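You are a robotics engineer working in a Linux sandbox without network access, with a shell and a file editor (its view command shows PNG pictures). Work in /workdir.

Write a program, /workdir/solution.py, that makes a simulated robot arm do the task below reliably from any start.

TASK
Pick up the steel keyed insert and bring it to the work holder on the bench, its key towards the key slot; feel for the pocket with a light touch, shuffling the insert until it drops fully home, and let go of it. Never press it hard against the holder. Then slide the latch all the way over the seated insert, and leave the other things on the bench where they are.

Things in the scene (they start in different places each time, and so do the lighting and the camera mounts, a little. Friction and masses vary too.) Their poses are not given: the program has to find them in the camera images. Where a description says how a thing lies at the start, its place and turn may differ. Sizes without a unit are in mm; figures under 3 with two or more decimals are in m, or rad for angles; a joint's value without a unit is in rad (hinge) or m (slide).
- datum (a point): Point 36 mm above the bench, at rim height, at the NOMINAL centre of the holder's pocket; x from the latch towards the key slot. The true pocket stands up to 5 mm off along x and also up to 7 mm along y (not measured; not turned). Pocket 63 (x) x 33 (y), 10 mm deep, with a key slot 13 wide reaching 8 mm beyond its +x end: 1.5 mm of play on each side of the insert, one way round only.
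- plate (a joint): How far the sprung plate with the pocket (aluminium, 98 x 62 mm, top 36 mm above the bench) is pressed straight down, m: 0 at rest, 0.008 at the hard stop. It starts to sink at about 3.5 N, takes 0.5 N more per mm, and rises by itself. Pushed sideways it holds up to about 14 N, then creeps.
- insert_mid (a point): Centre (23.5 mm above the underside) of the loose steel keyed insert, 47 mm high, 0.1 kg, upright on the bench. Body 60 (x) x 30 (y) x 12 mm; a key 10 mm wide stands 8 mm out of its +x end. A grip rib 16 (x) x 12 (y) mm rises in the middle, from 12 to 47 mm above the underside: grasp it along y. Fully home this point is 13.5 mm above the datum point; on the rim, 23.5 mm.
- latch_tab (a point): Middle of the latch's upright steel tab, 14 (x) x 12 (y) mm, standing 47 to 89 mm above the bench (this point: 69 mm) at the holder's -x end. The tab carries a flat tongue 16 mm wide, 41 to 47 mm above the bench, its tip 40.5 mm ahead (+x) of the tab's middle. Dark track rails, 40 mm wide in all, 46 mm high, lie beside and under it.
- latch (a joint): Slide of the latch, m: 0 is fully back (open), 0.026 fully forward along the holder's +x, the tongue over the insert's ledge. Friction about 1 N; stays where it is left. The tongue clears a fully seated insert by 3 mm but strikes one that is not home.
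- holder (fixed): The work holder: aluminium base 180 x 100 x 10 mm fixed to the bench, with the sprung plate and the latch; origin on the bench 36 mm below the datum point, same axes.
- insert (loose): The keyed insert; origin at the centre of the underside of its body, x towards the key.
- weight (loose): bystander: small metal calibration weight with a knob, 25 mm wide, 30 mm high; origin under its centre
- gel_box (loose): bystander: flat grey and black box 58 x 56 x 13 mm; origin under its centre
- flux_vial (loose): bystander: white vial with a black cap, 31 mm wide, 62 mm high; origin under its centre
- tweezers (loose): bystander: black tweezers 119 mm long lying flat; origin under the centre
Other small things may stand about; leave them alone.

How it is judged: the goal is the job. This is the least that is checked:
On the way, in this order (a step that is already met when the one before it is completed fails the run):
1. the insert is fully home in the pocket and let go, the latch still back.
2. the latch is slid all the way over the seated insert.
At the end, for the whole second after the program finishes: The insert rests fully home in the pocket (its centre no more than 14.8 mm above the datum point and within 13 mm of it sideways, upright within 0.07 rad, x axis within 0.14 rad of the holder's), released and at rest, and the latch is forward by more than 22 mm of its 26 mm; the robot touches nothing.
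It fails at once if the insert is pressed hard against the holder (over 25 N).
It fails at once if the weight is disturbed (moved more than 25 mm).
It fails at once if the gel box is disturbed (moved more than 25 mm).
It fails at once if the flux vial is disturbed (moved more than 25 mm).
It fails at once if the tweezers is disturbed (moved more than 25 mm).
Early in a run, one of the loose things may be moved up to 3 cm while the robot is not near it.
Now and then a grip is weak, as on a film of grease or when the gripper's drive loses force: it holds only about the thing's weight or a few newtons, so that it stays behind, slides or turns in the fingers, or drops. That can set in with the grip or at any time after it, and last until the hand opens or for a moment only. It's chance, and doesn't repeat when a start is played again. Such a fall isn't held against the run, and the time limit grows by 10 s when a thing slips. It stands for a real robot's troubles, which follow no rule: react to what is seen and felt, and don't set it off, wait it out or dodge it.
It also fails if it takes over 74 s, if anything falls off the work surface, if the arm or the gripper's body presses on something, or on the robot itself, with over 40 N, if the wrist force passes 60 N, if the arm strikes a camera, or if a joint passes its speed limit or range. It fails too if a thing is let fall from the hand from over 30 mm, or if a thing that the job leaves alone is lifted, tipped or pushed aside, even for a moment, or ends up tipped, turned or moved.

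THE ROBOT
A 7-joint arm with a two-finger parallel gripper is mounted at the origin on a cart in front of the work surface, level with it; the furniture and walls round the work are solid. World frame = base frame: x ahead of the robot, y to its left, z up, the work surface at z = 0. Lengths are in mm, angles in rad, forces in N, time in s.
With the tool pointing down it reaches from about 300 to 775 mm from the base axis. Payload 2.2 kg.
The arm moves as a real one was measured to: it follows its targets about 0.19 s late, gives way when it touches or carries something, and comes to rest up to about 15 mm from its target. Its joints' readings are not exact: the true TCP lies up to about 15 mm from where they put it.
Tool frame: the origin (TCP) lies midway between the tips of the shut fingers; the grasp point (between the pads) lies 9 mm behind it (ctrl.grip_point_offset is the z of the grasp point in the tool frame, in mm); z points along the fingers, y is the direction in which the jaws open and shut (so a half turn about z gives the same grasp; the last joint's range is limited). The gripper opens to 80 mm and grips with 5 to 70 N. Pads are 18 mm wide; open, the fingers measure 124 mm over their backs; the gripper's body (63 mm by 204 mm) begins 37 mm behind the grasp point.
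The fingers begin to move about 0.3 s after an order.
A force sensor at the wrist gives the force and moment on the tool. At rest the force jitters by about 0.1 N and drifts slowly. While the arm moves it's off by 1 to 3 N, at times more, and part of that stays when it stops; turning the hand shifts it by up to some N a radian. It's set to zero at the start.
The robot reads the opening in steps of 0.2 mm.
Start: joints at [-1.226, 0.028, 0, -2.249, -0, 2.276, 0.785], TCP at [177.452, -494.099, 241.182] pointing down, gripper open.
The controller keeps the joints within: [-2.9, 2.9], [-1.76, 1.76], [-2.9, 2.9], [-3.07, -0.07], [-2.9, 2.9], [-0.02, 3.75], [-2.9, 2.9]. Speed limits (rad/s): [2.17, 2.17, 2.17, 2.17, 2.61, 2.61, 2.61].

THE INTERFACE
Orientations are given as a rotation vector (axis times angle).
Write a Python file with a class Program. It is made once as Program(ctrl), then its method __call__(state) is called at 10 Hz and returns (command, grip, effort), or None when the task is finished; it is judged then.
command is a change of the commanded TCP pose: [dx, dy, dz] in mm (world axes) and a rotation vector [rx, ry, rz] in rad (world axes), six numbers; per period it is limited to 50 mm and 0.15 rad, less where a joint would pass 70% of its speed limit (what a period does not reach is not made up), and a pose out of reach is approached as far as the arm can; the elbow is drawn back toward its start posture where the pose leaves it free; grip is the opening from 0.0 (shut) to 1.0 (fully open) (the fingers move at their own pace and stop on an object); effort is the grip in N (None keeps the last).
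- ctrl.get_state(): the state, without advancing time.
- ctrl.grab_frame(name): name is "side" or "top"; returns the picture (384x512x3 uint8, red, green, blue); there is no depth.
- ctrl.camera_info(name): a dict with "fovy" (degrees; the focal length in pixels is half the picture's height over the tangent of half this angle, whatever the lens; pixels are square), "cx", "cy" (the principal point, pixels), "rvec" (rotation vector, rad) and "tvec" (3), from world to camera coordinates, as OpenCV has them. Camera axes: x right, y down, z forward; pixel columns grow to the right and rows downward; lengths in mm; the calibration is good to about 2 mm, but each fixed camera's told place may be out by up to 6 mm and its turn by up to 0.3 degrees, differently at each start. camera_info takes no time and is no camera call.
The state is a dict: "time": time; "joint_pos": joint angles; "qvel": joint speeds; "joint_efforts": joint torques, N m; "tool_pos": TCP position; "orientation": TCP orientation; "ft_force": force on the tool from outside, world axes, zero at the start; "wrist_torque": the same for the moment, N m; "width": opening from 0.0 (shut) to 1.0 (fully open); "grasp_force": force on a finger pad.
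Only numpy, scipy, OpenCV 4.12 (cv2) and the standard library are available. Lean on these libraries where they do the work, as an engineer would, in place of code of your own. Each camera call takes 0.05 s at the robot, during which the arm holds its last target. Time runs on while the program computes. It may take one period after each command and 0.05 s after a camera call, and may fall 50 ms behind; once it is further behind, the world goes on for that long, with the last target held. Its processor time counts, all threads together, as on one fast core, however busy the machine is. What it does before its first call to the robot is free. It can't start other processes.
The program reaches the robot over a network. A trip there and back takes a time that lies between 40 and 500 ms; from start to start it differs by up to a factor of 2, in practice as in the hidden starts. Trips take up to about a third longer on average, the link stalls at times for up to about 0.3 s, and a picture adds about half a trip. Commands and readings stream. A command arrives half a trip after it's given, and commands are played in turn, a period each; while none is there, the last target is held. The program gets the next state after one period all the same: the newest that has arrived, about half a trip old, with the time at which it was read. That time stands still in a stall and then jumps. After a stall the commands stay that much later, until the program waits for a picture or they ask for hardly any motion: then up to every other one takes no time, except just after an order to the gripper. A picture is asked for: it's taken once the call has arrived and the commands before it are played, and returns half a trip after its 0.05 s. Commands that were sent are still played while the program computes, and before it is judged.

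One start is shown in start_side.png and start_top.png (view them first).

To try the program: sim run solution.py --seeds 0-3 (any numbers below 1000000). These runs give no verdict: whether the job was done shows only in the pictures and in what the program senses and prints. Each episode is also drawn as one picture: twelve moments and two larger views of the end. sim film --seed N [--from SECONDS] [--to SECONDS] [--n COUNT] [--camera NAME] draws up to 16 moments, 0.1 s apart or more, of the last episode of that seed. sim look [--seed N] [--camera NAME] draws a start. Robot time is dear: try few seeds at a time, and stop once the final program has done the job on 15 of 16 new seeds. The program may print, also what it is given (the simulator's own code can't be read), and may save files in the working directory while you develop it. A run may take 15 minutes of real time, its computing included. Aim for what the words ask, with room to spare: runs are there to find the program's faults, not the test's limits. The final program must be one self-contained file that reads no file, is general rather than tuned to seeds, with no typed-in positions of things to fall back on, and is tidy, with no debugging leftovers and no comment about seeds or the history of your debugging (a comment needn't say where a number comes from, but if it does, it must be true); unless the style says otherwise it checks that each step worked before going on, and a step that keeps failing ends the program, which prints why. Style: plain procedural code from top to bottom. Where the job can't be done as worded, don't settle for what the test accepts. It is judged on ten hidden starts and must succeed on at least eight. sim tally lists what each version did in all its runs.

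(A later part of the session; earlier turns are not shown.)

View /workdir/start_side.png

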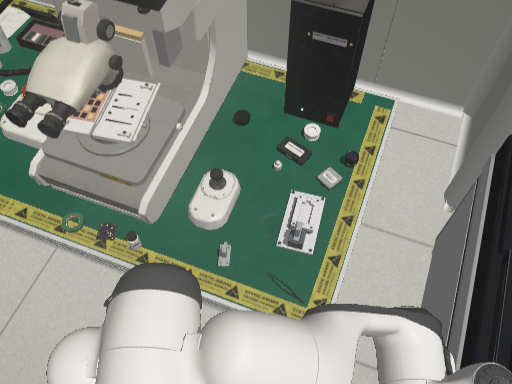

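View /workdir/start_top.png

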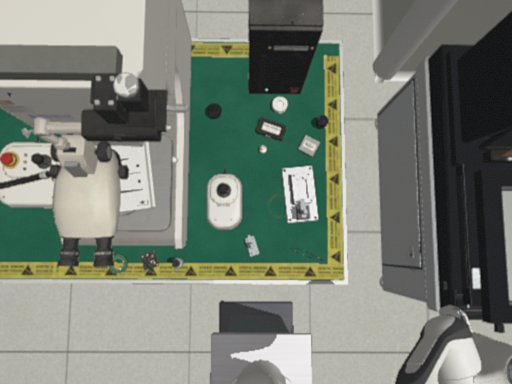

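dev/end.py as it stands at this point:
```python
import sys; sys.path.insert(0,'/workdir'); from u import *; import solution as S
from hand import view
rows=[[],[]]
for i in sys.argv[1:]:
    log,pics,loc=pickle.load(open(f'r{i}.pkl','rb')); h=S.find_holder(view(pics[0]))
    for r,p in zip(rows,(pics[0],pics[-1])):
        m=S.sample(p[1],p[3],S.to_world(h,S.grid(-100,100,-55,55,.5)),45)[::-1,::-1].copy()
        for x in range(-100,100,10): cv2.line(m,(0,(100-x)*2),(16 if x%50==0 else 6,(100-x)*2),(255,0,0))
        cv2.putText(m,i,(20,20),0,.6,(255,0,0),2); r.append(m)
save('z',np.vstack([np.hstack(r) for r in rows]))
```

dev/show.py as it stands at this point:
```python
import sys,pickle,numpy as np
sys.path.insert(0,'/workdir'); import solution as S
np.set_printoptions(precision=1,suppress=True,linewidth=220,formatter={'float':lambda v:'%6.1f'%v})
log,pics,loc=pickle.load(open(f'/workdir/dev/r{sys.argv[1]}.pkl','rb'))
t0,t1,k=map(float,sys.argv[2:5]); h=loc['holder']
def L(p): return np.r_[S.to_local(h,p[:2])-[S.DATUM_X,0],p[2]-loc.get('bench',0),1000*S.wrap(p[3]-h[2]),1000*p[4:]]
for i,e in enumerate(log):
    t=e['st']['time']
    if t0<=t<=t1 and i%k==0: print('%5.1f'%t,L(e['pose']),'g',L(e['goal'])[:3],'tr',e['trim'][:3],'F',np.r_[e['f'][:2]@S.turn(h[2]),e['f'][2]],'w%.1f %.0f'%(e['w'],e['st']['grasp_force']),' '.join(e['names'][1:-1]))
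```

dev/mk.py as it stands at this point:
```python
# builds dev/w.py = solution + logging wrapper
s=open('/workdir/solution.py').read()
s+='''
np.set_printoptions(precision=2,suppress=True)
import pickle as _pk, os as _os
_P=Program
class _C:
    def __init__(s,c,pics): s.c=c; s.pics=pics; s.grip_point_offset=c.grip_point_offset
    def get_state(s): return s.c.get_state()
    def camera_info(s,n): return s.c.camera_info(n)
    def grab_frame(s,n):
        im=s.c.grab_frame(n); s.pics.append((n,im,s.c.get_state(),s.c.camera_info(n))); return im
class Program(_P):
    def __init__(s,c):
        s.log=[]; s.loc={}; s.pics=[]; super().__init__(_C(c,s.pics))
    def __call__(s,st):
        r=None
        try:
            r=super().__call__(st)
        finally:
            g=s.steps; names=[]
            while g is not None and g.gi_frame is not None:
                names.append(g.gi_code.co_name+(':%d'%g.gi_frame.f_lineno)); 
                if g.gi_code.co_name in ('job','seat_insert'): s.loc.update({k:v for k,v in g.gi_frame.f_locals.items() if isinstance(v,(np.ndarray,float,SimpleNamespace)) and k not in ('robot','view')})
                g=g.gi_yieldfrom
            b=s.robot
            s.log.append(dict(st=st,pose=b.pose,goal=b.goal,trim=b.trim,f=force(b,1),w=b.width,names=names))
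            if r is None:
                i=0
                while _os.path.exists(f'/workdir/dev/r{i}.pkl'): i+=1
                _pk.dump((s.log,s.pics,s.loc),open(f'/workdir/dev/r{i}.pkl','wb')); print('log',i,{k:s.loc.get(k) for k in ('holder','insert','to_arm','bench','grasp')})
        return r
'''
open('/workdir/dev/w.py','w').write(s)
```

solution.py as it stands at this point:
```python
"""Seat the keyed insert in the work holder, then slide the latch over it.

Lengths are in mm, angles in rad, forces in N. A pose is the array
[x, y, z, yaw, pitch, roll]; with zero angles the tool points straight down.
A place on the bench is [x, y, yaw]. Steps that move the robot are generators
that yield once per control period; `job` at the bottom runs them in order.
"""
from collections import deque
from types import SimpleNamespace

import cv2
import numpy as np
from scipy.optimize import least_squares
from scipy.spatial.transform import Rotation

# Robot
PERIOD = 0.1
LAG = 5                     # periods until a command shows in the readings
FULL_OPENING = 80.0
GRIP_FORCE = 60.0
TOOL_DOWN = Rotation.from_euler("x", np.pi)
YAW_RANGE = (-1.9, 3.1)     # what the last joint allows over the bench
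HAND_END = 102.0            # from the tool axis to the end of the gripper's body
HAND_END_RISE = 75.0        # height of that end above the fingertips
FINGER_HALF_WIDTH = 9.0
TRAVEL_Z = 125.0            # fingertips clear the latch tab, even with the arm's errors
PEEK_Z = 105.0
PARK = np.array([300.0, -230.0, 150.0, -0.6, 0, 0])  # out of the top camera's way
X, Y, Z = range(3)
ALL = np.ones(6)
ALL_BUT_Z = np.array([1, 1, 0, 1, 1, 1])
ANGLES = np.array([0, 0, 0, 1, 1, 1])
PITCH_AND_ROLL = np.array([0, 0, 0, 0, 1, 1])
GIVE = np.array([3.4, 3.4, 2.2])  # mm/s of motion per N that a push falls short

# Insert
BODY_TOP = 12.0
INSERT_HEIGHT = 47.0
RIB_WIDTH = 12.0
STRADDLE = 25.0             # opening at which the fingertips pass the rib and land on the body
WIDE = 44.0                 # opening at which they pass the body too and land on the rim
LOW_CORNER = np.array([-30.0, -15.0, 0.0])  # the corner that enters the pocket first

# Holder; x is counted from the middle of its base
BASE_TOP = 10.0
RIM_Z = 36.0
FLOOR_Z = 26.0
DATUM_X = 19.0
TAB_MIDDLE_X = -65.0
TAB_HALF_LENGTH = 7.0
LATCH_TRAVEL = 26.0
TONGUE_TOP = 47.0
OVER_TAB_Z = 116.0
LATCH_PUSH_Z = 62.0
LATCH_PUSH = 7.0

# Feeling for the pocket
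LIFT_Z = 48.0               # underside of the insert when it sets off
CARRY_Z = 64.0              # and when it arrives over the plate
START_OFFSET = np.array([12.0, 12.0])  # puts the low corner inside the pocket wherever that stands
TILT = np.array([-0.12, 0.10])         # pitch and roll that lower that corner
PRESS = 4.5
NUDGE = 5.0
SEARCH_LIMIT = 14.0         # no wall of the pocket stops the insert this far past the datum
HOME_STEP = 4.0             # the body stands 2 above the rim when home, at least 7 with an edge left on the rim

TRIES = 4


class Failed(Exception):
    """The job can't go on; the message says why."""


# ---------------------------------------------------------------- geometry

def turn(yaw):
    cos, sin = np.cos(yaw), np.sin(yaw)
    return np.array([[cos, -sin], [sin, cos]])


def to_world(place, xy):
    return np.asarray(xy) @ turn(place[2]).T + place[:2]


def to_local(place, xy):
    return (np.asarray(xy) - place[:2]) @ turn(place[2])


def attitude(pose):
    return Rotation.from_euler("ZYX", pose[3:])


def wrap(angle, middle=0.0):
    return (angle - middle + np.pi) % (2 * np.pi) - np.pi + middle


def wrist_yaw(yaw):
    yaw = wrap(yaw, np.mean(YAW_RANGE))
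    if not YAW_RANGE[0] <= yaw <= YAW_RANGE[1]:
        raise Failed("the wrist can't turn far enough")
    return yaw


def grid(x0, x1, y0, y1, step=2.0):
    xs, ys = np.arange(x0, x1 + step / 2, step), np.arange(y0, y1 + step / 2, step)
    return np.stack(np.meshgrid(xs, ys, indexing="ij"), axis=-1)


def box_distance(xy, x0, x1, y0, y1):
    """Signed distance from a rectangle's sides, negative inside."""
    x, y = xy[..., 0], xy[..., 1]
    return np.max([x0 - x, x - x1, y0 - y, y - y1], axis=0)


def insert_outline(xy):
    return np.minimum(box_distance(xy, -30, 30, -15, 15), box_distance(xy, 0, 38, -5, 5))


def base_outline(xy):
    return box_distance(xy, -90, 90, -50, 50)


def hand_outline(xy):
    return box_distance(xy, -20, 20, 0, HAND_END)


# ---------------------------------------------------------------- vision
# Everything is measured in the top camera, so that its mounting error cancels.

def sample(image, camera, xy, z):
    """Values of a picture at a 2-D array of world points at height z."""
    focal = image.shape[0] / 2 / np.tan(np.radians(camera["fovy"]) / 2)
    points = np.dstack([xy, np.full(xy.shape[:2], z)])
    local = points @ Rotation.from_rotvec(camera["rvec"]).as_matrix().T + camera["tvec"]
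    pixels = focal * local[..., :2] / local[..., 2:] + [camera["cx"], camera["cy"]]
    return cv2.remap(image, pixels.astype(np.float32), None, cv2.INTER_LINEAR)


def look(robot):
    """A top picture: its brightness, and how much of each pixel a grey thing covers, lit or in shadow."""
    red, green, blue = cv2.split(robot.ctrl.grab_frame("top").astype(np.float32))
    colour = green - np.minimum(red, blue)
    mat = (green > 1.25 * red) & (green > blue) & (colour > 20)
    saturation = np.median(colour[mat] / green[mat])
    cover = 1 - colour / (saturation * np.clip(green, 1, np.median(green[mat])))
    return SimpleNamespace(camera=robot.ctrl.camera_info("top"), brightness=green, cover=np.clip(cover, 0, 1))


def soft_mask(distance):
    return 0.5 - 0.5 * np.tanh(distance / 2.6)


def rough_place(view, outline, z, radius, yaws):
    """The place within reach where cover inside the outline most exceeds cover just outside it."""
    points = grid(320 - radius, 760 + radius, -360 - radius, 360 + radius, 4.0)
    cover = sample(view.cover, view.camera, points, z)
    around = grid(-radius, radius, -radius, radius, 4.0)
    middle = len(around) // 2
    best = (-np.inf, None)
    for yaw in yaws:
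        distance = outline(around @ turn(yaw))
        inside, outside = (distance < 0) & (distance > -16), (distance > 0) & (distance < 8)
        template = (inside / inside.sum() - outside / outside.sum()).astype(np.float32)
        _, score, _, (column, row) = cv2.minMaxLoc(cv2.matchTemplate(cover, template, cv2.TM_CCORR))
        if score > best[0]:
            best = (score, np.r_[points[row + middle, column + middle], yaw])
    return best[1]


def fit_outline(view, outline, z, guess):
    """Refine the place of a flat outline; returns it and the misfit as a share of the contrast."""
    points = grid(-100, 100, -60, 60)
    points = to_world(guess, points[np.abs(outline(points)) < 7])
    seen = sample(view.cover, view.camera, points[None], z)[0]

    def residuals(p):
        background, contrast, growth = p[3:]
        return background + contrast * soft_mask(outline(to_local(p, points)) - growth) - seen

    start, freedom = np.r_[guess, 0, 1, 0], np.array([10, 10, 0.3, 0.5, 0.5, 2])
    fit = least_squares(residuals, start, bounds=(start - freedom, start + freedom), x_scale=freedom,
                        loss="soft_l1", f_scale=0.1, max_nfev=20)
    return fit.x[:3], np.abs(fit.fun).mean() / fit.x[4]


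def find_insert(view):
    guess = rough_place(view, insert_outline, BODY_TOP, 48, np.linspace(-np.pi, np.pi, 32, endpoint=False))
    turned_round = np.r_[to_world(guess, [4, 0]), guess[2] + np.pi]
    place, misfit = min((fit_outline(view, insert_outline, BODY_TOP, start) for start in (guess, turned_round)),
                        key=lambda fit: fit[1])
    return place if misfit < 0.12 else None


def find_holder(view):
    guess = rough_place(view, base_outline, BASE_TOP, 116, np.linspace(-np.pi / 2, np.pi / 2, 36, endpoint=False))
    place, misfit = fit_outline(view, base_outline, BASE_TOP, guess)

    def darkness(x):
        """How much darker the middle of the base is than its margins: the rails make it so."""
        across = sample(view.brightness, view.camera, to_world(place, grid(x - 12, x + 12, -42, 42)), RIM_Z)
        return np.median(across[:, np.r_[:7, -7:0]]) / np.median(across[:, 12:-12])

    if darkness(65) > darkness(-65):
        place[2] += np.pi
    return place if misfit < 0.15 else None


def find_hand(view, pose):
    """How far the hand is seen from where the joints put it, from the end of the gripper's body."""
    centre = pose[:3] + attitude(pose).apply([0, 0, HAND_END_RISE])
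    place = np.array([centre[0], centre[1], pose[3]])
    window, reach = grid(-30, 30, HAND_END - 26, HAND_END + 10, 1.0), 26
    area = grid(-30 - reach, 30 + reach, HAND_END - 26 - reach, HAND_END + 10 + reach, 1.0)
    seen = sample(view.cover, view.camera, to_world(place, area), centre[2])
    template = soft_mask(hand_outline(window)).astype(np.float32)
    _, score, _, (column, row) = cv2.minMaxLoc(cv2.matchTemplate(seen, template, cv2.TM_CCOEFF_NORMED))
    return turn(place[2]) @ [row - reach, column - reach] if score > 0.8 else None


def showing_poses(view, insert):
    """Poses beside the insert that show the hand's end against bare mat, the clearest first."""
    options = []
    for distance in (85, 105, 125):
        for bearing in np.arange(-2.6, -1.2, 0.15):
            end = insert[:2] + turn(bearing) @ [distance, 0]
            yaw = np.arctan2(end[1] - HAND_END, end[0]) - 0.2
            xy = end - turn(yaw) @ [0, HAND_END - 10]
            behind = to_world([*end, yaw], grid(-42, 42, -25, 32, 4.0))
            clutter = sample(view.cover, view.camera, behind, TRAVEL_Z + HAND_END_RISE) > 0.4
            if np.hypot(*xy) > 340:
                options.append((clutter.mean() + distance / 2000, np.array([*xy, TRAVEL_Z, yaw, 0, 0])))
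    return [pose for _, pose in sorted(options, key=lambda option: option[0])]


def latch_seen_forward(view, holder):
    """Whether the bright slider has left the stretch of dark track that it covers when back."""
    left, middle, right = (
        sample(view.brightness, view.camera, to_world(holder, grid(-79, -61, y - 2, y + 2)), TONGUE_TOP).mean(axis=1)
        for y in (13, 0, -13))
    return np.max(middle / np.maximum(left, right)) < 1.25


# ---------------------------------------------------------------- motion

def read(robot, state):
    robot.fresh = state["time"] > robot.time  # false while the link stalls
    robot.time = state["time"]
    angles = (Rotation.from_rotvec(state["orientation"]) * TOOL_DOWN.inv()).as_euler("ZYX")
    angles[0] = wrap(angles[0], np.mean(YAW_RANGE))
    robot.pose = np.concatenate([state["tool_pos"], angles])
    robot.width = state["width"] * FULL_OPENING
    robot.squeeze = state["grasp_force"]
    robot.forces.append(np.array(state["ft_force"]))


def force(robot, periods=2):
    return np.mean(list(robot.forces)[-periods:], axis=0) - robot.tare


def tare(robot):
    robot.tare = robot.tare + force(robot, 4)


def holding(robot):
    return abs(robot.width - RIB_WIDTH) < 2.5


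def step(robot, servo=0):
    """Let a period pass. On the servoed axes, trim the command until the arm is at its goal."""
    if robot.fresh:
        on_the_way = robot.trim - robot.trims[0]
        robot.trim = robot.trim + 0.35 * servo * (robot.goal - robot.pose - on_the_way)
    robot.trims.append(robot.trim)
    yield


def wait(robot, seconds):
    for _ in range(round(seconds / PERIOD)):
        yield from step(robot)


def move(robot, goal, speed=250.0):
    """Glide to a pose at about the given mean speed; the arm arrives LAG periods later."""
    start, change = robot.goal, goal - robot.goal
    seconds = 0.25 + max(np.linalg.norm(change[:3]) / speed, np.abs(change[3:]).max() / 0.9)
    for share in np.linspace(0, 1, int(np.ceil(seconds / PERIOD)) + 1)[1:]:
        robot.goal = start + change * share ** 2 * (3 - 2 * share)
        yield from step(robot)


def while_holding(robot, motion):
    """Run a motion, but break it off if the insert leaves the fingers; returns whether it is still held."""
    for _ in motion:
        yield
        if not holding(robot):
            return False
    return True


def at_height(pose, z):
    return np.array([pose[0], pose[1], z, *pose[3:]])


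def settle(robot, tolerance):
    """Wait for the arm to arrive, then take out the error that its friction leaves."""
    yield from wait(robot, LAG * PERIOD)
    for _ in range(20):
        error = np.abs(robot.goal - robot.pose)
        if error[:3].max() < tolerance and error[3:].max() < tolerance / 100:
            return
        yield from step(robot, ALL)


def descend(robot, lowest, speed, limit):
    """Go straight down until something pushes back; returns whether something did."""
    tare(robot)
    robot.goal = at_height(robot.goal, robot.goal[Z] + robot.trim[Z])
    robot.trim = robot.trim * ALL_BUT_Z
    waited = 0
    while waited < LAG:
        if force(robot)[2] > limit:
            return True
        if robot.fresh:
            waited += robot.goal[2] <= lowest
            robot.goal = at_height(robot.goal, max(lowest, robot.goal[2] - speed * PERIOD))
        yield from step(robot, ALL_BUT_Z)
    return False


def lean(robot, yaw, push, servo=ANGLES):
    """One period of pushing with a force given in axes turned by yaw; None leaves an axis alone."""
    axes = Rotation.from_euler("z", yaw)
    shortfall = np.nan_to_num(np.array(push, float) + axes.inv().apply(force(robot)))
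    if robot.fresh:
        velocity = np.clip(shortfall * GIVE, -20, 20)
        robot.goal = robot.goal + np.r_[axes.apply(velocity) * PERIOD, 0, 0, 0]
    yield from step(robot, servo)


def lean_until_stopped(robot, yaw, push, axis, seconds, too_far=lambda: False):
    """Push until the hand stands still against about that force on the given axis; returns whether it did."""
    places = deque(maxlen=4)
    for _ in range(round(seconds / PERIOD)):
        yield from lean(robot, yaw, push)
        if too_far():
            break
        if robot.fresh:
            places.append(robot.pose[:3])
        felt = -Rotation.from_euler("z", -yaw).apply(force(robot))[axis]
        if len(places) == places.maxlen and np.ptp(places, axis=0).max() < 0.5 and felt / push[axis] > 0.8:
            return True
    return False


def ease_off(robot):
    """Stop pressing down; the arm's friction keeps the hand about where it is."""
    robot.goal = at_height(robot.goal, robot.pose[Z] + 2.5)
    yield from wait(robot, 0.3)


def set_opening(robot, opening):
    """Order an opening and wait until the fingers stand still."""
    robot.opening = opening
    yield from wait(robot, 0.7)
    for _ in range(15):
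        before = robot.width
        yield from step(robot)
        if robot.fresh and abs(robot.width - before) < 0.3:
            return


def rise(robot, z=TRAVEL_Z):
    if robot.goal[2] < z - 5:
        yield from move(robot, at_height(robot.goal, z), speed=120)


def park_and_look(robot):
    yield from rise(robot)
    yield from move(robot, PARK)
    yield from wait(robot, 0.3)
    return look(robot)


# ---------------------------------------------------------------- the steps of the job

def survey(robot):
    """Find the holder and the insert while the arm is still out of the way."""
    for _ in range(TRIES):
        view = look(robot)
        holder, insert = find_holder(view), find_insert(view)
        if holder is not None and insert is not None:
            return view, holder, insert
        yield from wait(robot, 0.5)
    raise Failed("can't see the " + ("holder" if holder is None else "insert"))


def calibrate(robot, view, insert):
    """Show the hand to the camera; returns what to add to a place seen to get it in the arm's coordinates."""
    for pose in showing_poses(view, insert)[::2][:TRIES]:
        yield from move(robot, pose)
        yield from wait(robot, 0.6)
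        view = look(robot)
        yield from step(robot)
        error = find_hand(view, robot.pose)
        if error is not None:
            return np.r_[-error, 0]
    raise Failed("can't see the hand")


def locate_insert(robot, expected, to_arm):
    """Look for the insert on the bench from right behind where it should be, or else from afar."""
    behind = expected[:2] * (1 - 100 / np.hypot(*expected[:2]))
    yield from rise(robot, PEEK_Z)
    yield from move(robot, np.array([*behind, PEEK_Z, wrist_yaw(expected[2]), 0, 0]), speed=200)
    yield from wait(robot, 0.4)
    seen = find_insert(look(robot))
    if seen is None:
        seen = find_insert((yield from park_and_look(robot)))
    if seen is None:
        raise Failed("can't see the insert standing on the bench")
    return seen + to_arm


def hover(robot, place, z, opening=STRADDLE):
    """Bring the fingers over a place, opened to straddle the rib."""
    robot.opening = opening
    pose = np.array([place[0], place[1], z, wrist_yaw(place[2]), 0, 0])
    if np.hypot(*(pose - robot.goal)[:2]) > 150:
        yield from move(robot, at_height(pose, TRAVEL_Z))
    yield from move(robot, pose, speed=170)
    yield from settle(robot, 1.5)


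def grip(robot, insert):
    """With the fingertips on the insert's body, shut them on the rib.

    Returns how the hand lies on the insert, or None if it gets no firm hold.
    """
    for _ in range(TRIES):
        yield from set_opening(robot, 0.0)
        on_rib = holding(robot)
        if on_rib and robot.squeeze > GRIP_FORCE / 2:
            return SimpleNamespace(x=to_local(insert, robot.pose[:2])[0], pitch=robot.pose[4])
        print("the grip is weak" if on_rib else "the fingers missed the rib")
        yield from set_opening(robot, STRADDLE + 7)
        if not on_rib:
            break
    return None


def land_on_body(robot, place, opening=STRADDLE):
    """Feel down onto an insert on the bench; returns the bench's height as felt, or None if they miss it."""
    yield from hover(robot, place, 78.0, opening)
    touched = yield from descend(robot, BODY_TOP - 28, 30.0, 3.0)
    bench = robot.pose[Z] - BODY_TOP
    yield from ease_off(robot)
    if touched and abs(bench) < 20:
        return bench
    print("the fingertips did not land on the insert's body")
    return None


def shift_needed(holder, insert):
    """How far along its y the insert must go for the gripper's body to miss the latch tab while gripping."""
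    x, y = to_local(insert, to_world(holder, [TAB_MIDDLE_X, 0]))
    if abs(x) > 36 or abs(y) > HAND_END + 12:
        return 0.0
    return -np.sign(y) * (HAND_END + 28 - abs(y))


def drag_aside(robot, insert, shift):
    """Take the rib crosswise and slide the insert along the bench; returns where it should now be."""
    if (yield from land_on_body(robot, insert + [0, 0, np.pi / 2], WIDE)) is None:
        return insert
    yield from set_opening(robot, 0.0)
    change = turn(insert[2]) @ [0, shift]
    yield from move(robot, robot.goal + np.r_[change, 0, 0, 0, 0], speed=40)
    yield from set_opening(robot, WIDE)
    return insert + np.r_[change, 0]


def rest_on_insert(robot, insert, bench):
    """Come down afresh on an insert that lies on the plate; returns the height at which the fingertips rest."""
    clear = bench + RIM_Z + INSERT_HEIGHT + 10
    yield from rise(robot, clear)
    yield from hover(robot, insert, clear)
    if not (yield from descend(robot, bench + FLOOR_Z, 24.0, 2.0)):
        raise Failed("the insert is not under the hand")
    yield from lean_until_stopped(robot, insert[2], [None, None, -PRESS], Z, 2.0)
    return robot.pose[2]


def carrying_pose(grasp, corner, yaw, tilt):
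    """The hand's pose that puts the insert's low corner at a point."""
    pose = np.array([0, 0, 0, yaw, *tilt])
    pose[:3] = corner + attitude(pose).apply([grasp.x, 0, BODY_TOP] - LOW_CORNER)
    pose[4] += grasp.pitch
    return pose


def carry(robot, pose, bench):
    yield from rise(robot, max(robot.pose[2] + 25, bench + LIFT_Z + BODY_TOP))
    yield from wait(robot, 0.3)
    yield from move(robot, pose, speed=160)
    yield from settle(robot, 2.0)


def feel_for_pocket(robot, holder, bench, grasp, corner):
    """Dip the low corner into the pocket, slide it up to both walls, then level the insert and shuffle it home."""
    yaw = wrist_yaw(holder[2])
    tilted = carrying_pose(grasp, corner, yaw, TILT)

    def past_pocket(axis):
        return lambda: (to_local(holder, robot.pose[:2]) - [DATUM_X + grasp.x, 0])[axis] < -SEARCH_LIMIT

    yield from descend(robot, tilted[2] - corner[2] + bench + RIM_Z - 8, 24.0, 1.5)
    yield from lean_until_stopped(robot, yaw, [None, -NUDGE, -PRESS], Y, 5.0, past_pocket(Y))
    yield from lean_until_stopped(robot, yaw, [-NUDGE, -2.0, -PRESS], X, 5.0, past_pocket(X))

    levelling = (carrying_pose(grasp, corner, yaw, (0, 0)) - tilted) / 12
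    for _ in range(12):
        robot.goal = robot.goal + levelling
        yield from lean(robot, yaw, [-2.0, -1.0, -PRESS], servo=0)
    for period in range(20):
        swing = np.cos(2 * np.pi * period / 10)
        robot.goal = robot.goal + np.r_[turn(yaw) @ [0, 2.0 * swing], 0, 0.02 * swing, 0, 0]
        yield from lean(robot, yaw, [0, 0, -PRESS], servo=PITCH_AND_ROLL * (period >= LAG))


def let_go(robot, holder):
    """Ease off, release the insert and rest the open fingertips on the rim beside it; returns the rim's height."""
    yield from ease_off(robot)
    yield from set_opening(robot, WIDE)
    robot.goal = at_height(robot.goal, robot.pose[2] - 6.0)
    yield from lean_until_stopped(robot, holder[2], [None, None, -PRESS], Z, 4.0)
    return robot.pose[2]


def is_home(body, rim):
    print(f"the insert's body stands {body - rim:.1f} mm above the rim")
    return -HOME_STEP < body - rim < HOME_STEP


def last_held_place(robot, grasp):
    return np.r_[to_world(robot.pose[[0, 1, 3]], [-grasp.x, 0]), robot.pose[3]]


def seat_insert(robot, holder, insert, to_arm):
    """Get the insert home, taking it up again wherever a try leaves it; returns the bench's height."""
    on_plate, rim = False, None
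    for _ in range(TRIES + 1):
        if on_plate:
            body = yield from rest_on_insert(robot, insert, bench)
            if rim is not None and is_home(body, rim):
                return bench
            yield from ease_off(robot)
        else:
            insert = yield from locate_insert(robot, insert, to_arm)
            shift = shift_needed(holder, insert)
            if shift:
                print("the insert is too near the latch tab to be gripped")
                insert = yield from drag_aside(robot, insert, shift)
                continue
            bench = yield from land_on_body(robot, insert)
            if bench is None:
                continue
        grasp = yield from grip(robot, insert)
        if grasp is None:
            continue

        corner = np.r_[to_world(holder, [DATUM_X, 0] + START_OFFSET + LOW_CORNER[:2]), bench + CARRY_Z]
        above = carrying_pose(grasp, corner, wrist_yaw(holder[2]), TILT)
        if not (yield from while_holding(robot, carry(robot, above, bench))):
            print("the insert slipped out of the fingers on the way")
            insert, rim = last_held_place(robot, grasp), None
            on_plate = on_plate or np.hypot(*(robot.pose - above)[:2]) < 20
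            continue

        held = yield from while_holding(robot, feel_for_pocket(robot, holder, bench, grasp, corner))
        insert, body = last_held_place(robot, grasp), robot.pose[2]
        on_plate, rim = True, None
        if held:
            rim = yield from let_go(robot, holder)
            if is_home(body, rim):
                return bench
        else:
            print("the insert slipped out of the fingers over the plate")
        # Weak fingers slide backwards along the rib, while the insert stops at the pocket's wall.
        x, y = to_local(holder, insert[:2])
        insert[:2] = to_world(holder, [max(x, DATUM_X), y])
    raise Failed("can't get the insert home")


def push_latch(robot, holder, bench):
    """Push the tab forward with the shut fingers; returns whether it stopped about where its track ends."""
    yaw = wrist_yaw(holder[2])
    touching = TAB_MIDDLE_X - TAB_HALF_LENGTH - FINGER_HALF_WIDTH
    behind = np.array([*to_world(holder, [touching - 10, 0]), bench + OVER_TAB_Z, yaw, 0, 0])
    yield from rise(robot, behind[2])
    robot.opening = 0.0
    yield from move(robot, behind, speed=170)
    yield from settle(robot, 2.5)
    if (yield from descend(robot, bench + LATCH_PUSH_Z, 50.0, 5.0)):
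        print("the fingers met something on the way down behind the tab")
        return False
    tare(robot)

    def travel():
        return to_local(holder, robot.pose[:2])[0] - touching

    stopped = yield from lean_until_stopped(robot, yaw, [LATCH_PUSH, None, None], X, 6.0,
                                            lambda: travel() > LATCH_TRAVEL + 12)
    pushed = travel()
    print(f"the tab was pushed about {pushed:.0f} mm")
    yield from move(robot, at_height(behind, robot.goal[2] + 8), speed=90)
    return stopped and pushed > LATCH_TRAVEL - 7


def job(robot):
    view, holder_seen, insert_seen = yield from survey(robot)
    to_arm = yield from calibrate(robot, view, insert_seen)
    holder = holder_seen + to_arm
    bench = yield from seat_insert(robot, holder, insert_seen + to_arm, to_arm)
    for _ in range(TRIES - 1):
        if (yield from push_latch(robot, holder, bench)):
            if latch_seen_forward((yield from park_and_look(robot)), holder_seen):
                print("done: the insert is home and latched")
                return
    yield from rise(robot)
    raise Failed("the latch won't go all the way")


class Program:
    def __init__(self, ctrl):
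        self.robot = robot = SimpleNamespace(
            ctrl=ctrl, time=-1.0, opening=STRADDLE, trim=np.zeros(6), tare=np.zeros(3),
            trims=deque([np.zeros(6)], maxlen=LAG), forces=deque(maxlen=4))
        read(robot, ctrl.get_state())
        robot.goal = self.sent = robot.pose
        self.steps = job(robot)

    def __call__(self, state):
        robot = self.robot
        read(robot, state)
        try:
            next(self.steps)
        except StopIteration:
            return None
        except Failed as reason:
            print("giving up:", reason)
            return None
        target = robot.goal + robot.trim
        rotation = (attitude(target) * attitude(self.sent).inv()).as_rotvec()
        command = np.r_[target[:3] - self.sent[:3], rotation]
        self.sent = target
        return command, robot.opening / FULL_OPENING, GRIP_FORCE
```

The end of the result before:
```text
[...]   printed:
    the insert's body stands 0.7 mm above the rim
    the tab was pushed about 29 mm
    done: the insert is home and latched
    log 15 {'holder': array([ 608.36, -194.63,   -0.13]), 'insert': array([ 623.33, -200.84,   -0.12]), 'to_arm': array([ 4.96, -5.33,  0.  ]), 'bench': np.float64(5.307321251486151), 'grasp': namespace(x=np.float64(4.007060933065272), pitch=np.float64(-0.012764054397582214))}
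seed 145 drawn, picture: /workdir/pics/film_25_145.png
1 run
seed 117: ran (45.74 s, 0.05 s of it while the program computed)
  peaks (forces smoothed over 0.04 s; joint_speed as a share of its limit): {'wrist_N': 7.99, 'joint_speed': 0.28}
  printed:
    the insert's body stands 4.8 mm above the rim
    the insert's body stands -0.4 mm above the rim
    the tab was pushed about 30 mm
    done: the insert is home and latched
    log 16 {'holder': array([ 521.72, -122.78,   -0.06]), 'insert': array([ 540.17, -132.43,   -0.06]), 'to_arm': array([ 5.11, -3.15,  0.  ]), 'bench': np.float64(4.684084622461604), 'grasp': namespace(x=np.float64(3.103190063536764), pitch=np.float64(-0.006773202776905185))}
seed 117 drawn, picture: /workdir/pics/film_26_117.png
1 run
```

```bash
cd /workdir/dev; python3 end.py 13 14 15 16; python3 show.py 15 8.6 11 2 | cut -c1-170; python3 show.py 16 10 34 5| cut -c1-200; cd ..; cat > dev/fault.py <<'E'
_W=Program
class Program(_W):
    hit=None
    def __call__(s,st):
        r=super().__call__(st)
        if r is None: return r
        b=s.robot; names=' '.join(s.log[-1]['names']); c,g,e=r
        if s.hit is None and holding(b) and b.opening==0 and 'holder' in s.loc:
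            loc=to_local(s.loc['holder'],b.pose[:2]); h=b.pose[2]-s.loc['bench']
            if (FAULT=='mid' and loc[1]<115) or (FAULT=='plate' and loc[1]<16) or (FAULT=='soft' and loc[1]<16 and h<56) or (FAULT=='lift' and h>16):
                s.hit=b.time; print('FAULT at',b.time,loc,h)
        if s.hit is not None:
            if FAULT in('mid','plate','lift') and b.time<s.hit+0.25: g=0.2
            if FAULT=='soft' and not getattr(s,'over',0):
                e=5.; s.over=b.opening>0
        return c,g,e
E
for f in mid plate soft; do (cat dev/w.py; echo "FAULT='$f'"; cat dev/fault.py) > dev/f_$f.py; done; sim run dev/f_mid.py --seeds 7;  sim run dev/f_plate.py --seeds 7; sim run dev/f_soft.py --seeds 7
```

View /workdir/pics/z.png

```text
  8.8 [-127.3  173.1   29.5  -59.6    2.9   -0.3] g [-126.6  172.6   12.4] tr [   7.8    2.2   -0.0] F [  -0.1    0.3   -0.0] w25.0 0 seat_insert:564 land_on_body:454 des
  8.9 [-127.2  173.2   26.1  -60.0    2.4   -0.0] g [-126.6  172.6    6.4] tr [   7.9    2.0   -0.0] F [   0.3    0.3    0.2] w25.0 0 seat_insert:564 land_on_body:454 des
  9.2 [-126.9  173.2   17.8  -59.0    1.4    0.5] g [-126.6  172.6    3.4] tr [   7.9    1.9   -0.0] F [   0.6    0.0   -0.0] w25.0 0 seat_insert:564 land_on_body:454 des
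  9.4 [-126.5  173.1   14.2  -57.9    1.5    0.6] g [-126.6  172.6   -2.6] tr [   7.8    1.7   -0.0] F [   0.3    0.4   -0.2] w25.0 0 seat_insert:564 land_on_body:454 des
  9.6 [-125.7  173.1   12.2  -56.3   -0.9    1.1] g [-126.6  172.6   -8.6] tr [   7.4    1.7   -0.0] F [   0.1   -0.2    1.8] w25.0 1 seat_insert:564 land_on_body:454 des
  9.8 [-125.2  173.1   12.0  -54.5   -2.9    1.0] g [-126.6  172.6   14.5] tr [   7.2    1.6    0.0] F [  -1.7   -0.1    6.1] w25.0 3 seat_insert:564 land_on_body:456 eas
 10.0 [-124.3  173.2   11.9  -52.4   -7.6    1.1] g [-126.6  172.6   14.5] tr [   7.2    1.6    0.0] F [  -2.3    0.2    9.9] w25.0 5 seat_insert:564 land_on_body:456 eas
 10.0 [-124.1  173.2   11.9  -51.9   -9.0    1.2] g [-126.6  172.6   14.5] tr [   7.2    1.6    0.0] F [  -2.7    0.1   11.3] w25.0 6 seat_insert:567 grip:440 set_opening
 10.4 [-122.8  173.3   12.3  -50.5  -12.7    2.7] g [-126.6  172.6   14.5] tr [   7.2    1.6    0.0] F [  -0.5    0.3    0.5] w25.0 0 seat_insert:567 grip:440 set_opening
 10.6 [-122.8  173.3   12.3  -50.4  -12.5    3.6] g [-126.6  172.6   14.5] tr [   7.2    1.6    0.0] F [  -0.4    0.1    0.8] w25.0 1 seat_insert:567 grip:440 set_opening
 10.8 [-122.8  172.9   12.2  -50.5  -12.5    3.4] g [-126.6  172.6   14.5] tr [   7.2    1.6    0.0] F [   0.6   -0.2    0.6] w20.3 0 seat_insert:567 grip:440 set_opening
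 11.0 [-122.6  172.9   12.3  -50.4  -12.8    3.5] g [-126.6  172.6   17.0] tr [   7.2    1.6    0.0] F [   0.1    0.0    0.6] w11.5 60 seat_insert:573
 10.4 [ -85.0   91.1   12.6  477.0   -6.8   -2.2] g [ -88.1   90.3   17.0] tr [   6.9    2.2    0.0] F [  -0.2   -0.5   -0.4] w11.5 60 seat_insert:573
 10.9 [ -81.7   91.3   18.5  471.9  -14.4   -6.0] g [ -88.1   90.3   57.5] tr [   6.9    2.2    0.0] F [   0.5    0.2   -1.9] w11.5 60 seat_insert:573
 11.4 [ -75.8   90.6   54.1  470.1  -19.3  -13.4] g [ -85.7   88.5   60.5] tr [   6.9    2.2    0.0] F [   0.3   -0.2   -1.4] w11.5 60 seat_insert:573
 11.9 [ -70.1   83.7   58.0  399.4  -36.2    0.3] g [ -30.5   45.1   72.1] tr [   6.9    2.2    0.0] F [  -0.0    0.5   -1.9] w11.5 60 seat_insert:573
 12.4 [ -11.4   29.0   79.1  123.4 -119.8   49.9] g [  13.3   10.7   81.3] tr [   6.9    2.2    0.0] F [   0.5   -0.9   -0.5] w11.5 60 seat_insert:573
 12.9 [  14.4   10.0   79.3    6.6 -144.4   72.6] g [  13.3   10.7   81.3] tr [   6.9    2.2    0.0] F [   0.8   -1.3   -0.9] w11.5 60 seat_insert:573
 13.4 [  13.9   11.2   79.4   -0.2 -135.3   84.4] g [  13.3   10.7   80.6] tr [   6.0    1.7    0.0] F [   0.0   -0.1    0.0] w11.5 60 seat_insert:579
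 13.9 [  12.6   11.4   76.1   -4.7 -125.9   95.2] g [  13.3   10.7   68.6] tr [   6.0    1.8    0.0] F [   0.3    0.0   -0.4] w11.7 45 seat_insert:579
 14.4 [  11.3   11.8   64.6   -9.4 -110.8  105.5] g [  13.3   10.7   56.6] tr [   7.4    1.0    0.0] F [   0.5   -0.2   -0.2] w11.5 60 seat_insert:579
 14.9 [  12.5   11.7   53.2   -7.2 -117.9  105.6] g [  13.3    9.0   46.4] tr [   8.1    0.1    0.0] F [  -0.5   -0.2    3.3] w11.5 60 seat_insert:579
 15.4 [  15.0    7.0   52.5   -6.0 -128.3  104.9] g [  13.3    0.6   45.4] tr [   8.1    0.1    0.0] F [  -0.2   -0.5    3.9] w11.5 60 seat_insert:579
 15.9 [  15.6   -1.1   51.7   -6.4 -130.9  104.6] g [  13.3   -7.9   44.6] tr [   8.1    0.1    0.0] F [  -0.5   -0.3    4.2] w11.5 60 seat_insert:579
 16.4 [  16.2   -8.9   51.0   -2.8 -133.3  101.0] g [  13.3  -16.2   44.0] tr [   8.1    0.1    0.0] F [  -0.5    0.5    3.9] w11.5 60 seat_insert:579
 16.9 [  16.3  -10.7   50.0    1.5 -133.3  101.5] g [  13.3  -21.2   43.4] tr [   8.1    0.1    0.0] F [  -0.8    3.3    4.3] w11.5 60 seat_insert:579
 17.4 [  16.3  -10.8   49.4    4.7 -132.7  101.0] g [   7.3  -19.6   43.1] tr [   8.1    0.1    0.0] F [  -0.9    4.3    4.4] w11.5 60 seat_insert:579
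 17.9 [  16.1  -10.7   49.2    4.3 -132.4  102.0] g [  -1.9  -16.4   43.0] tr [   8.1    0.1    0.0] F [   1.1    3.3    4.4] w11.5 60 seat_insert:579
 18.4 [  11.9  -10.6   46.5    4.0 -124.6  103.6] g [  -8.5  -15.1   43.5] tr [   8.1    0.1    0.0] F [   1.0    2.4    5.6] w11.5 60 seat_insert:579
 18.9 [   5.8  -10.4   46.5    2.3 -123.7  102.3] g [ -15.1  -14.5   44.7] tr [   8.1    0.1    0.0] F [   1.1    2.5    5.2] w11.5 60 seat_insert:579
 19.4 [  -1.1   -9.5   44.6    0.4 -123.6  101.1] g [ -20.8  -14.3   43.5] tr [   8.1    0.1    0.0] F [   3.4    2.2    2.9] w11.5 60 seat_insert:579
 19.9 [  -1.2   -9.4   44.4    0.7 -130.9   98.9] g [ -18.9  -12.8   40.9] tr [   8.1    0.1    0.0] F [   4.3    1.6    3.7] w11.5 60 seat_insert:579
 20.4 [  -1.1   -8.9   43.6    9.1 -116.6   62.0] g [ -14.2  -11.1   37.7] tr [   8.1    0.1    0.0] F [   4.4    1.1    3.2] w11.5 60 seat_insert:579
 20.9 [  -0.6   -8.4   42.3    9.8  -66.3   23.0] g [  -9.4   -9.4   33.1] tr [   8.1    0.1    0.0] F [   3.0    0.4    2.8] w11.5 60 seat_insert:579
 21.4 [  -0.4   -8.2   40.4   24.4  -37.6   -0.5] g [  -7.7  -11.3   32.2] tr [   8.1    0.1    0.0] F [   0.4   -0.5    3.9] w11.5 60 seat_insert:579
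 21.9 [  -0.1   -8.4   40.1    4.3  -19.0    2.2] g [  -7.0   -8.4   31.7] tr [   8.1    0.1    0.0] F [   0.4    1.9    4.4] w11.5 60 seat_insert:579
 22.4 [   0.3   -7.6   39.8   13.2  -10.6   -2.0] g [  -7.2   -9.7   31.5] tr [   8.1    0.1    0.0] F [  -0.2   -0.9    4.4] w11.5 60 seat_insert:579
 22.9 [   0.5   -8.5   39.9    4.8   -7.6   -4.1] g [  -7.2  -10.0   42.4] tr [   8.1    0.1    0.0] F [   0.3    2.8    4.3] w11.5 60 seat_insert:583 let_go:532 ease_off:358 wait:279
 23.4 [   1.4   -8.3   41.4    1.5    0.4   -2.6] g [  -7.2  -10.0   42.4] tr [   8.1    0.1    0.0] F [  -0.7    1.6    4.1] w11.5 60 seat_insert:583 let_go:533 set_opening:364 wait:279
 23.9 [   0.5   -8.5   41.2    0.9    5.2   -2.1] g [  -7.2  -10.0   42.4] tr [   8.1    0.1    0.0] F [  -0.0   -0.3    0.4] w33.0 0 seat_insert:583 let_go:533 set_opening:367
 24.4 [   0.5   -8.5   41.2    0.9    5.5   -2.0] g [  -7.2  -10.0   33.4] tr [   8.1    0.1    0.0] F [   0.2   -0.3    0.5] w44.0 0 seat_insert:583 let_go:535 lean_until_stopped:344 lean:337
 24.9 [  -1.4   -8.2   37.0    0.9   12.5   -0.8] g [  -7.2  -10.0   30.1] tr [   8.1    0.1    0.0] F [   0.7   -0.7    3.4] w44.0 1 seat_insert:583 let_go:535 lean_until_stopped:344 lean:337
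 25.4 [  -1.3   -8.2   36.6    0.9   11.7   -1.0] g [  -7.2  -10.0   28.8] tr [   8.1    0.1    0.0] F [  -1.0    0.2    3.4] w44.0 1 seat_insert:583 let_go:535 lean_until_stopped:344 lean:337
 25.9 [  -1.3   -8.2   35.3    0.9    1.8   -2.8] g [  -7.2  -10.0   27.7] tr [   8.1    0.1    0.0] F [  -1.1    1.0    3.9] w44.0 2 seat_insert:583 let_go:535 lean_until_stopped:344 lean:337
 26.4 [  -1.3   -8.2   34.9    1.0   -3.4   -3.7] g [  -7.2  -10.0   60.3] tr [   8.1    0.1    0.0] F [  -1.5    1.9    4.1] w44.0 2 seat_insert:553 rest_on_insert:485 rise:374 move:288
 26.9 [   6.8  -10.6   58.9   -0.8  -28.0   -7.8] g [  -5.3   -9.6   93.0] tr [   8.1    0.1    0.0] F [  -0.6    0.3   -0.7] w44.0 0 seat_insert:553 rest_on_insert:486 hover:430 move:288
 27.4 [   7.6  -10.7   89.4   -1.1  -28.4   -7.2] g [   0.0   -8.5   93.0] tr [   8.1    0.1    0.0] F [   0.5   -0.6    0.8] w41.3 0 seat_insert:553 rest_on_insert:486 hover:431 settle:306 wait:279
 27.9 [   7.0  -10.6   89.1   -1.1  -25.6   -6.7] g [   0.0   -8.5   93.0] tr [   3.1    1.9    2.8] F [   0.3   -0.2    0.5] w25.0 0 seat_insert:553 rest_on_insert:486 hover:431 settle:311
 28.4 [   2.9   -8.9   88.4    0.1   -5.1   -2.5] g [   0.0   -8.5   93.0] tr [   1.3    2.3    6.2] F [   0.1   -0.2    0.3] w25.0 0 seat_insert:553 rest_on_insert:486 hover:431 settle:311
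 28.9 [   2.3   -8.7   92.2    0.2   -1.7   -1.7] g [   0.0   -8.5   93.0] tr [  -0.4    2.5    6.9] F [  -0.1    0.0    0.7] w25.0 0 seat_insert:553 rest_on_insert:486 hover:431 settle:311
 29.4 [   2.0   -8.6   92.6    2.1   -0.2   -1.4] g [   0.0   -8.5   93.0] tr [  -1.9    2.7    7.1] F [   0.1   -0.2    0.4] w25.0 0 seat_insert:553 rest_on_insert:486 hover:431 settle:311
 29.9 [   2.0   -8.6   93.0    4.6    0.2   -1.3] g [   0.0   -8.5   93.0] tr [  -3.4    2.9    0.0] F [   0.2    0.0   -0.0] w25.0 0 seat_insert:553 rest_on_insert:487 descend:326
 30.4 [  -2.2   -7.8   90.0    5.5    8.4    0.2] g [   0.0   -8.5   81.0] tr [  -2.5    2.4    0.0] F [  -0.1   -0.0   -0.1] w25.0 0 seat_insert:553 rest_on_insert:487 descend:326
 30.9 [  -5.8   -7.2   81.9    6.0   18.9    2.1] g [   0.0   -8.5   69.0] tr [   1.7    1.2    0.0] F [   0.3    0.7    0.0] w25.0 0 seat_insert:553 rest_on_insert:487 descend:326
 31.4 [  -4.2   -7.6   69.5    6.3    7.2   -0.3] g [   0.0   -8.5   57.0] tr [   4.7    0.4    0.0] F [   0.6    0.1   -0.2] w25.0 0 seat_insert:553 rest_on_insert:487 descend:326
 31.9 [  -2.8   -7.9   57.9    6.3    2.6   -1.4] g [   0.0   -8.5   45.0] tr [   7.0   -0.3    0.0] F [  -0.1    0.2    0.0] w25.0 0 seat_insert:553 rest_on_insert:487 descend:326
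 32.4 [  -0.7   -8.5   46.0    6.0    1.4   -1.8] g [   0.0   -8.5   33.0] tr [   7.6   -0.4    0.0] F [  -0.1    0.1    0.0] w25.0 0 seat_insert:553 rest_on_insert:487 descend:326
 32.9 [   0.5   -9.0   37.6    5.8   -1.3   -2.4] g [   0.0   -8.5   25.4] tr [   7.7   -0.2    0.0] F [  -1.1    0.4    3.4] w25.0 2 seat_insert:553 rest_on_insert:489 lean_until_stopped:344 lean:337
 33.4 [   0.5   -8.9   34.6    5.5   -2.0   -2.0] g [   0.0   -8.5   25.1] tr [   7.7   -0.2    0.0] F [  -1.6    0.7    4.8] w25.0 2 seat_insert:553 rest_on_insert:489 lean_until_stopped:344 lean:337
 33.9 [   0.6   -9.0   34.7    5.2   -2.3   -1.4] g [   0.0   -8.5   64.4] tr [   7.7   -0.2    0.0] F [  -3.0    0.8    4.5] w25.0 2 push_latch:599 rise:374 move:288
seed 7: ran (47.72 s, 0.06 s of it while the program computed)
  peaks (forces smoothed over 0.04 s; joint_speed as a share of its limit): {'wrist_N': 9.67, 'joint_speed': 0.3}
  printed:
    FAULT at 12.5417 [-102.35  105.67] 68.9276907242825
    the insert slipped out of the fingers on the way
    the insert's body stands 2.2 mm above the rim
    the tab was pushed about 28 mm
    done: the insert is home and latched
    log 17 {'holder': array([ 579.  , -115.17,   -0.12]), 'insert': array([ 591.37, -115.61,   -0.12]), 'to_arm': array([ 0.41, -1.35,  0.  ]), 'bench': np.float64(5.6587928967585555), 'grasp': namespace(x=np.float64(2.764769355520997), pitch=np.float64(-0.0040644282062110015))}
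seed 7 drawn, picture: /workdir/pics/film_27_7.png
1 run
seed 7: ran (48.92 s, 0.05 s of it while the program computed)
  peaks (forces smoothed over 0.04 s; joint_speed as a share of its limit): {'wrist_N': 9.68, 'joint_speed': 0.26}
  printed:
    FAULT at 13.4417 [22.84 14.61] 80.267964764162
    the insert slipped out of the fingers on the way
    the grip is weak
    the insert's body stands 0.4 mm above the rim
    the tab was pushed about 28 mm
    done: the insert is home and latched
    log 18 {'holder': array([ 579.  , -115.17,   -0.12]), 'insert': array([ 586.64, -113.82,   -0.12]), 'to_arm': array([ 0.41, -1.35,  0.  ]), 'bench': np.float64(4.142600304508566), 'grasp': namespace(x=np.float64(6.373494389079262), pitch=np.float64(-0.012893974081169546))}
seed 7 drawn, picture: /workdir/pics/film_28_7.png
1 run
seed 7: ran (38.03 s)
  peaks (forces smoothed over 0.04 s; joint_speed as a share of its limit): {'wrist_N': 9.67, 'joint_speed': 0.26}
  printed:
    FAULT at 15.825 [30.35 11.11] 54.36183005292275
    the insert's body stands 0.8 mm above the rim
    the tab was pushed about 28 mm
    done: the insert is home and latched
    log 19 {'holder': array([ 579.  , -115.17,   -0.12]), 'insert': array([ 590.81, -115.65,   -0.12]), 'to_arm': array([ 0.41, -1.35,  0.  ]), 'bench': np.float64(4.256966902129712), 'grasp': namespace(x=np.float64(2.77086761554256), pitch=np.float64(-0.0075466940863666565))}
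seed 7 drawn, picture: /workdir/pics/film_29_7.png
1 run
```

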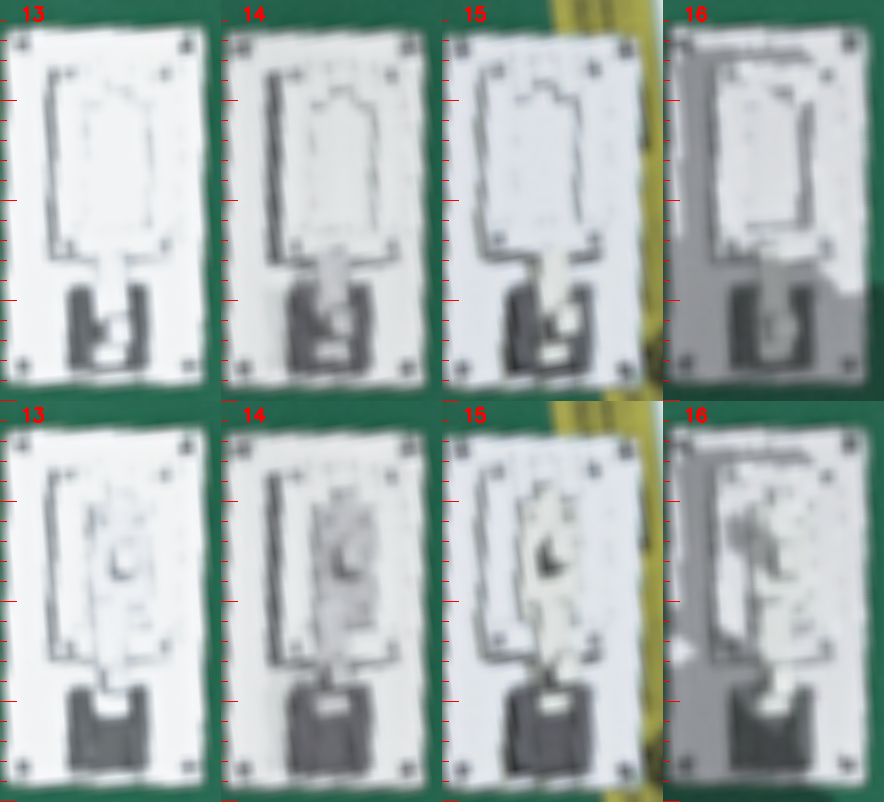

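```bash
cd /workdir; python3 - <<'E'
s=open('solution.py').read()
def rep(a,b):
    global s
    assert s.count(a)==1,a
    s=s.replace(a,b)
a=s.index('def set_opening'); b=s.index('def rise(')
s=s[:a]+'''def set_opening(robot, opening):
    """Order an opening and wait until the fingers have moved and stand still."""
    robot.opening, start = opening, robot.width
    for _ in range(25):
        before = robot.width
        yield from step(robot)
        moved = abs(robot.width - start) > 1 or abs(robot.width - opening) < 1
        if moved and robot.fresh and abs(robot.width - before) < 0.3:
            return


'''+s[b:]
rep("PEEK_Z = 105.0","PEEK_Z = 112.0")
rep("SEARCH_LIMIT = 14.0","SEARCH_LIMIT = 15.0")
rep("RIB_WIDTH = 12.0","INSERT_WEIGHT = 1.0\nRIB_WIDTH = 12.0")
rep("insert[2], [None, None, -PRESS], Z, 2.0)","insert[2], [None, None, INSERT_WEIGHT - PRESS], Z, 2.0)")
rep("or None if they miss it","or None after a miss")
open('solution.py','w').write(s)
E
python3 dev/mk.py; python3 - <<'E'
s=open('/workdir/dev/w.py').read()
a="    yield from lean_until_stopped(robot, yaw, [-NUDGE, -2.0, -PRESS], X, 5.0, past_pocket(X))\n"
assert a in s
s=s.replace(a,"    robot.n=getattr(robot,'n',0)+1\n    if robot.n>1:\n    "+a).replace("[-2.0, -1.0, -PRESS]","[-2.0*(robot.n>1), -1.0, -PRESS]")
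open('/workdir/dev/f_half.py','w').write(s)
E
(cat dev/w.py; echo "FAULT='lift'"; cat dev/fault.py) > dev/f_lift.py; sim run dev/f_half.py --seeds 1-2; sim run dev/f_lift.py --seeds 2; cd dev; python3 end.py 17 18 19 20 21 22
```

View /workdir/pics/z.png

```text
seed 1: ran (43.63 s, 0.07 s of it while the program computed)
  peaks (forces smoothed over 0.04 s; joint_speed as a share of its limit): {'wrist_N': 9.36, 'joint_speed': 0.28}
  printed:
    the insert slipped out of the fingers on the way
    the insert's body stands -2.1 mm above the rim
    the tab was pushed about 28 mm
    done: the insert is home and latched
    log 21 {'holder': array([ 555.85, -123.51,    0.2 ]), 'insert': array([ 592.31, -124.92,    0.21]), 'to_arm': array([ 5.09, -7.35,  0.  ]), 'bench': np.float64(4.690724913175469), 'grasp': namespace(x=np.float64(3.2352341566044847), pitch=np.float64(-0.009271424272173645))}
seed 2: ran (34.64 s, 0.07 s of it while the program computed)
  peaks (forces smoothed over 0.04 s; joint_speed as a share of its limit): {'wrist_N': 8.72, 'joint_speed': 0.27}
  printed:
    the insert's body stands -2.2 mm above the rim
    the tab was pushed about 28 mm
    done: the insert is home and latched
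    log 20 {'holder': array([ 536.26, -105.69,   -0.18]), 'insert': array([ 567.21, -111.08,   -0.16]), 'to_arm': array([-2.27, -2.2 ,  0.  ]), 'bench': np.float64(4.209515347288054), 'grasp': namespace(x=np.float64(3.3657296519064626), pitch=np.float64(-0.009510021065168406))}
seed 1 drawn, picture: /workdir/pics/film_31_1.png
seed 2 drawn, picture: /workdir/pics/film_31_2.png
2 run
seed 2: ran (48.14 s, 0.05 s of it while the program computed)
  peaks (forces smoothed over 0.04 s; joint_speed as a share of its limit): {'wrist_N': 10.0, 'joint_speed': 0.27}
  printed:
    FAULT at 11.375 [-120.95  161.76] 16.325440568063165
    the insert slipped out of the fingers on the way
    the insert's body stands 2.3 mm above the rim
    the tab was pushed about 28 mm
    done: the insert is home and latched
    log 22 {'holder': array([ 536.26, -105.69,   -0.18]), 'insert': array([ 550.87, -106.43,   -0.17]), 'to_arm': array([-2.27, -2.2 ,  0.  ]), 'bench': np.float64(4.442260260536219), 'grasp': namespace(x=np.float64(3.1601689523796304), pitch=np.float64(-0.009099943583005254))}
seed 2 drawn, picture: /workdir/pics/film_32_2.png
1 run
```

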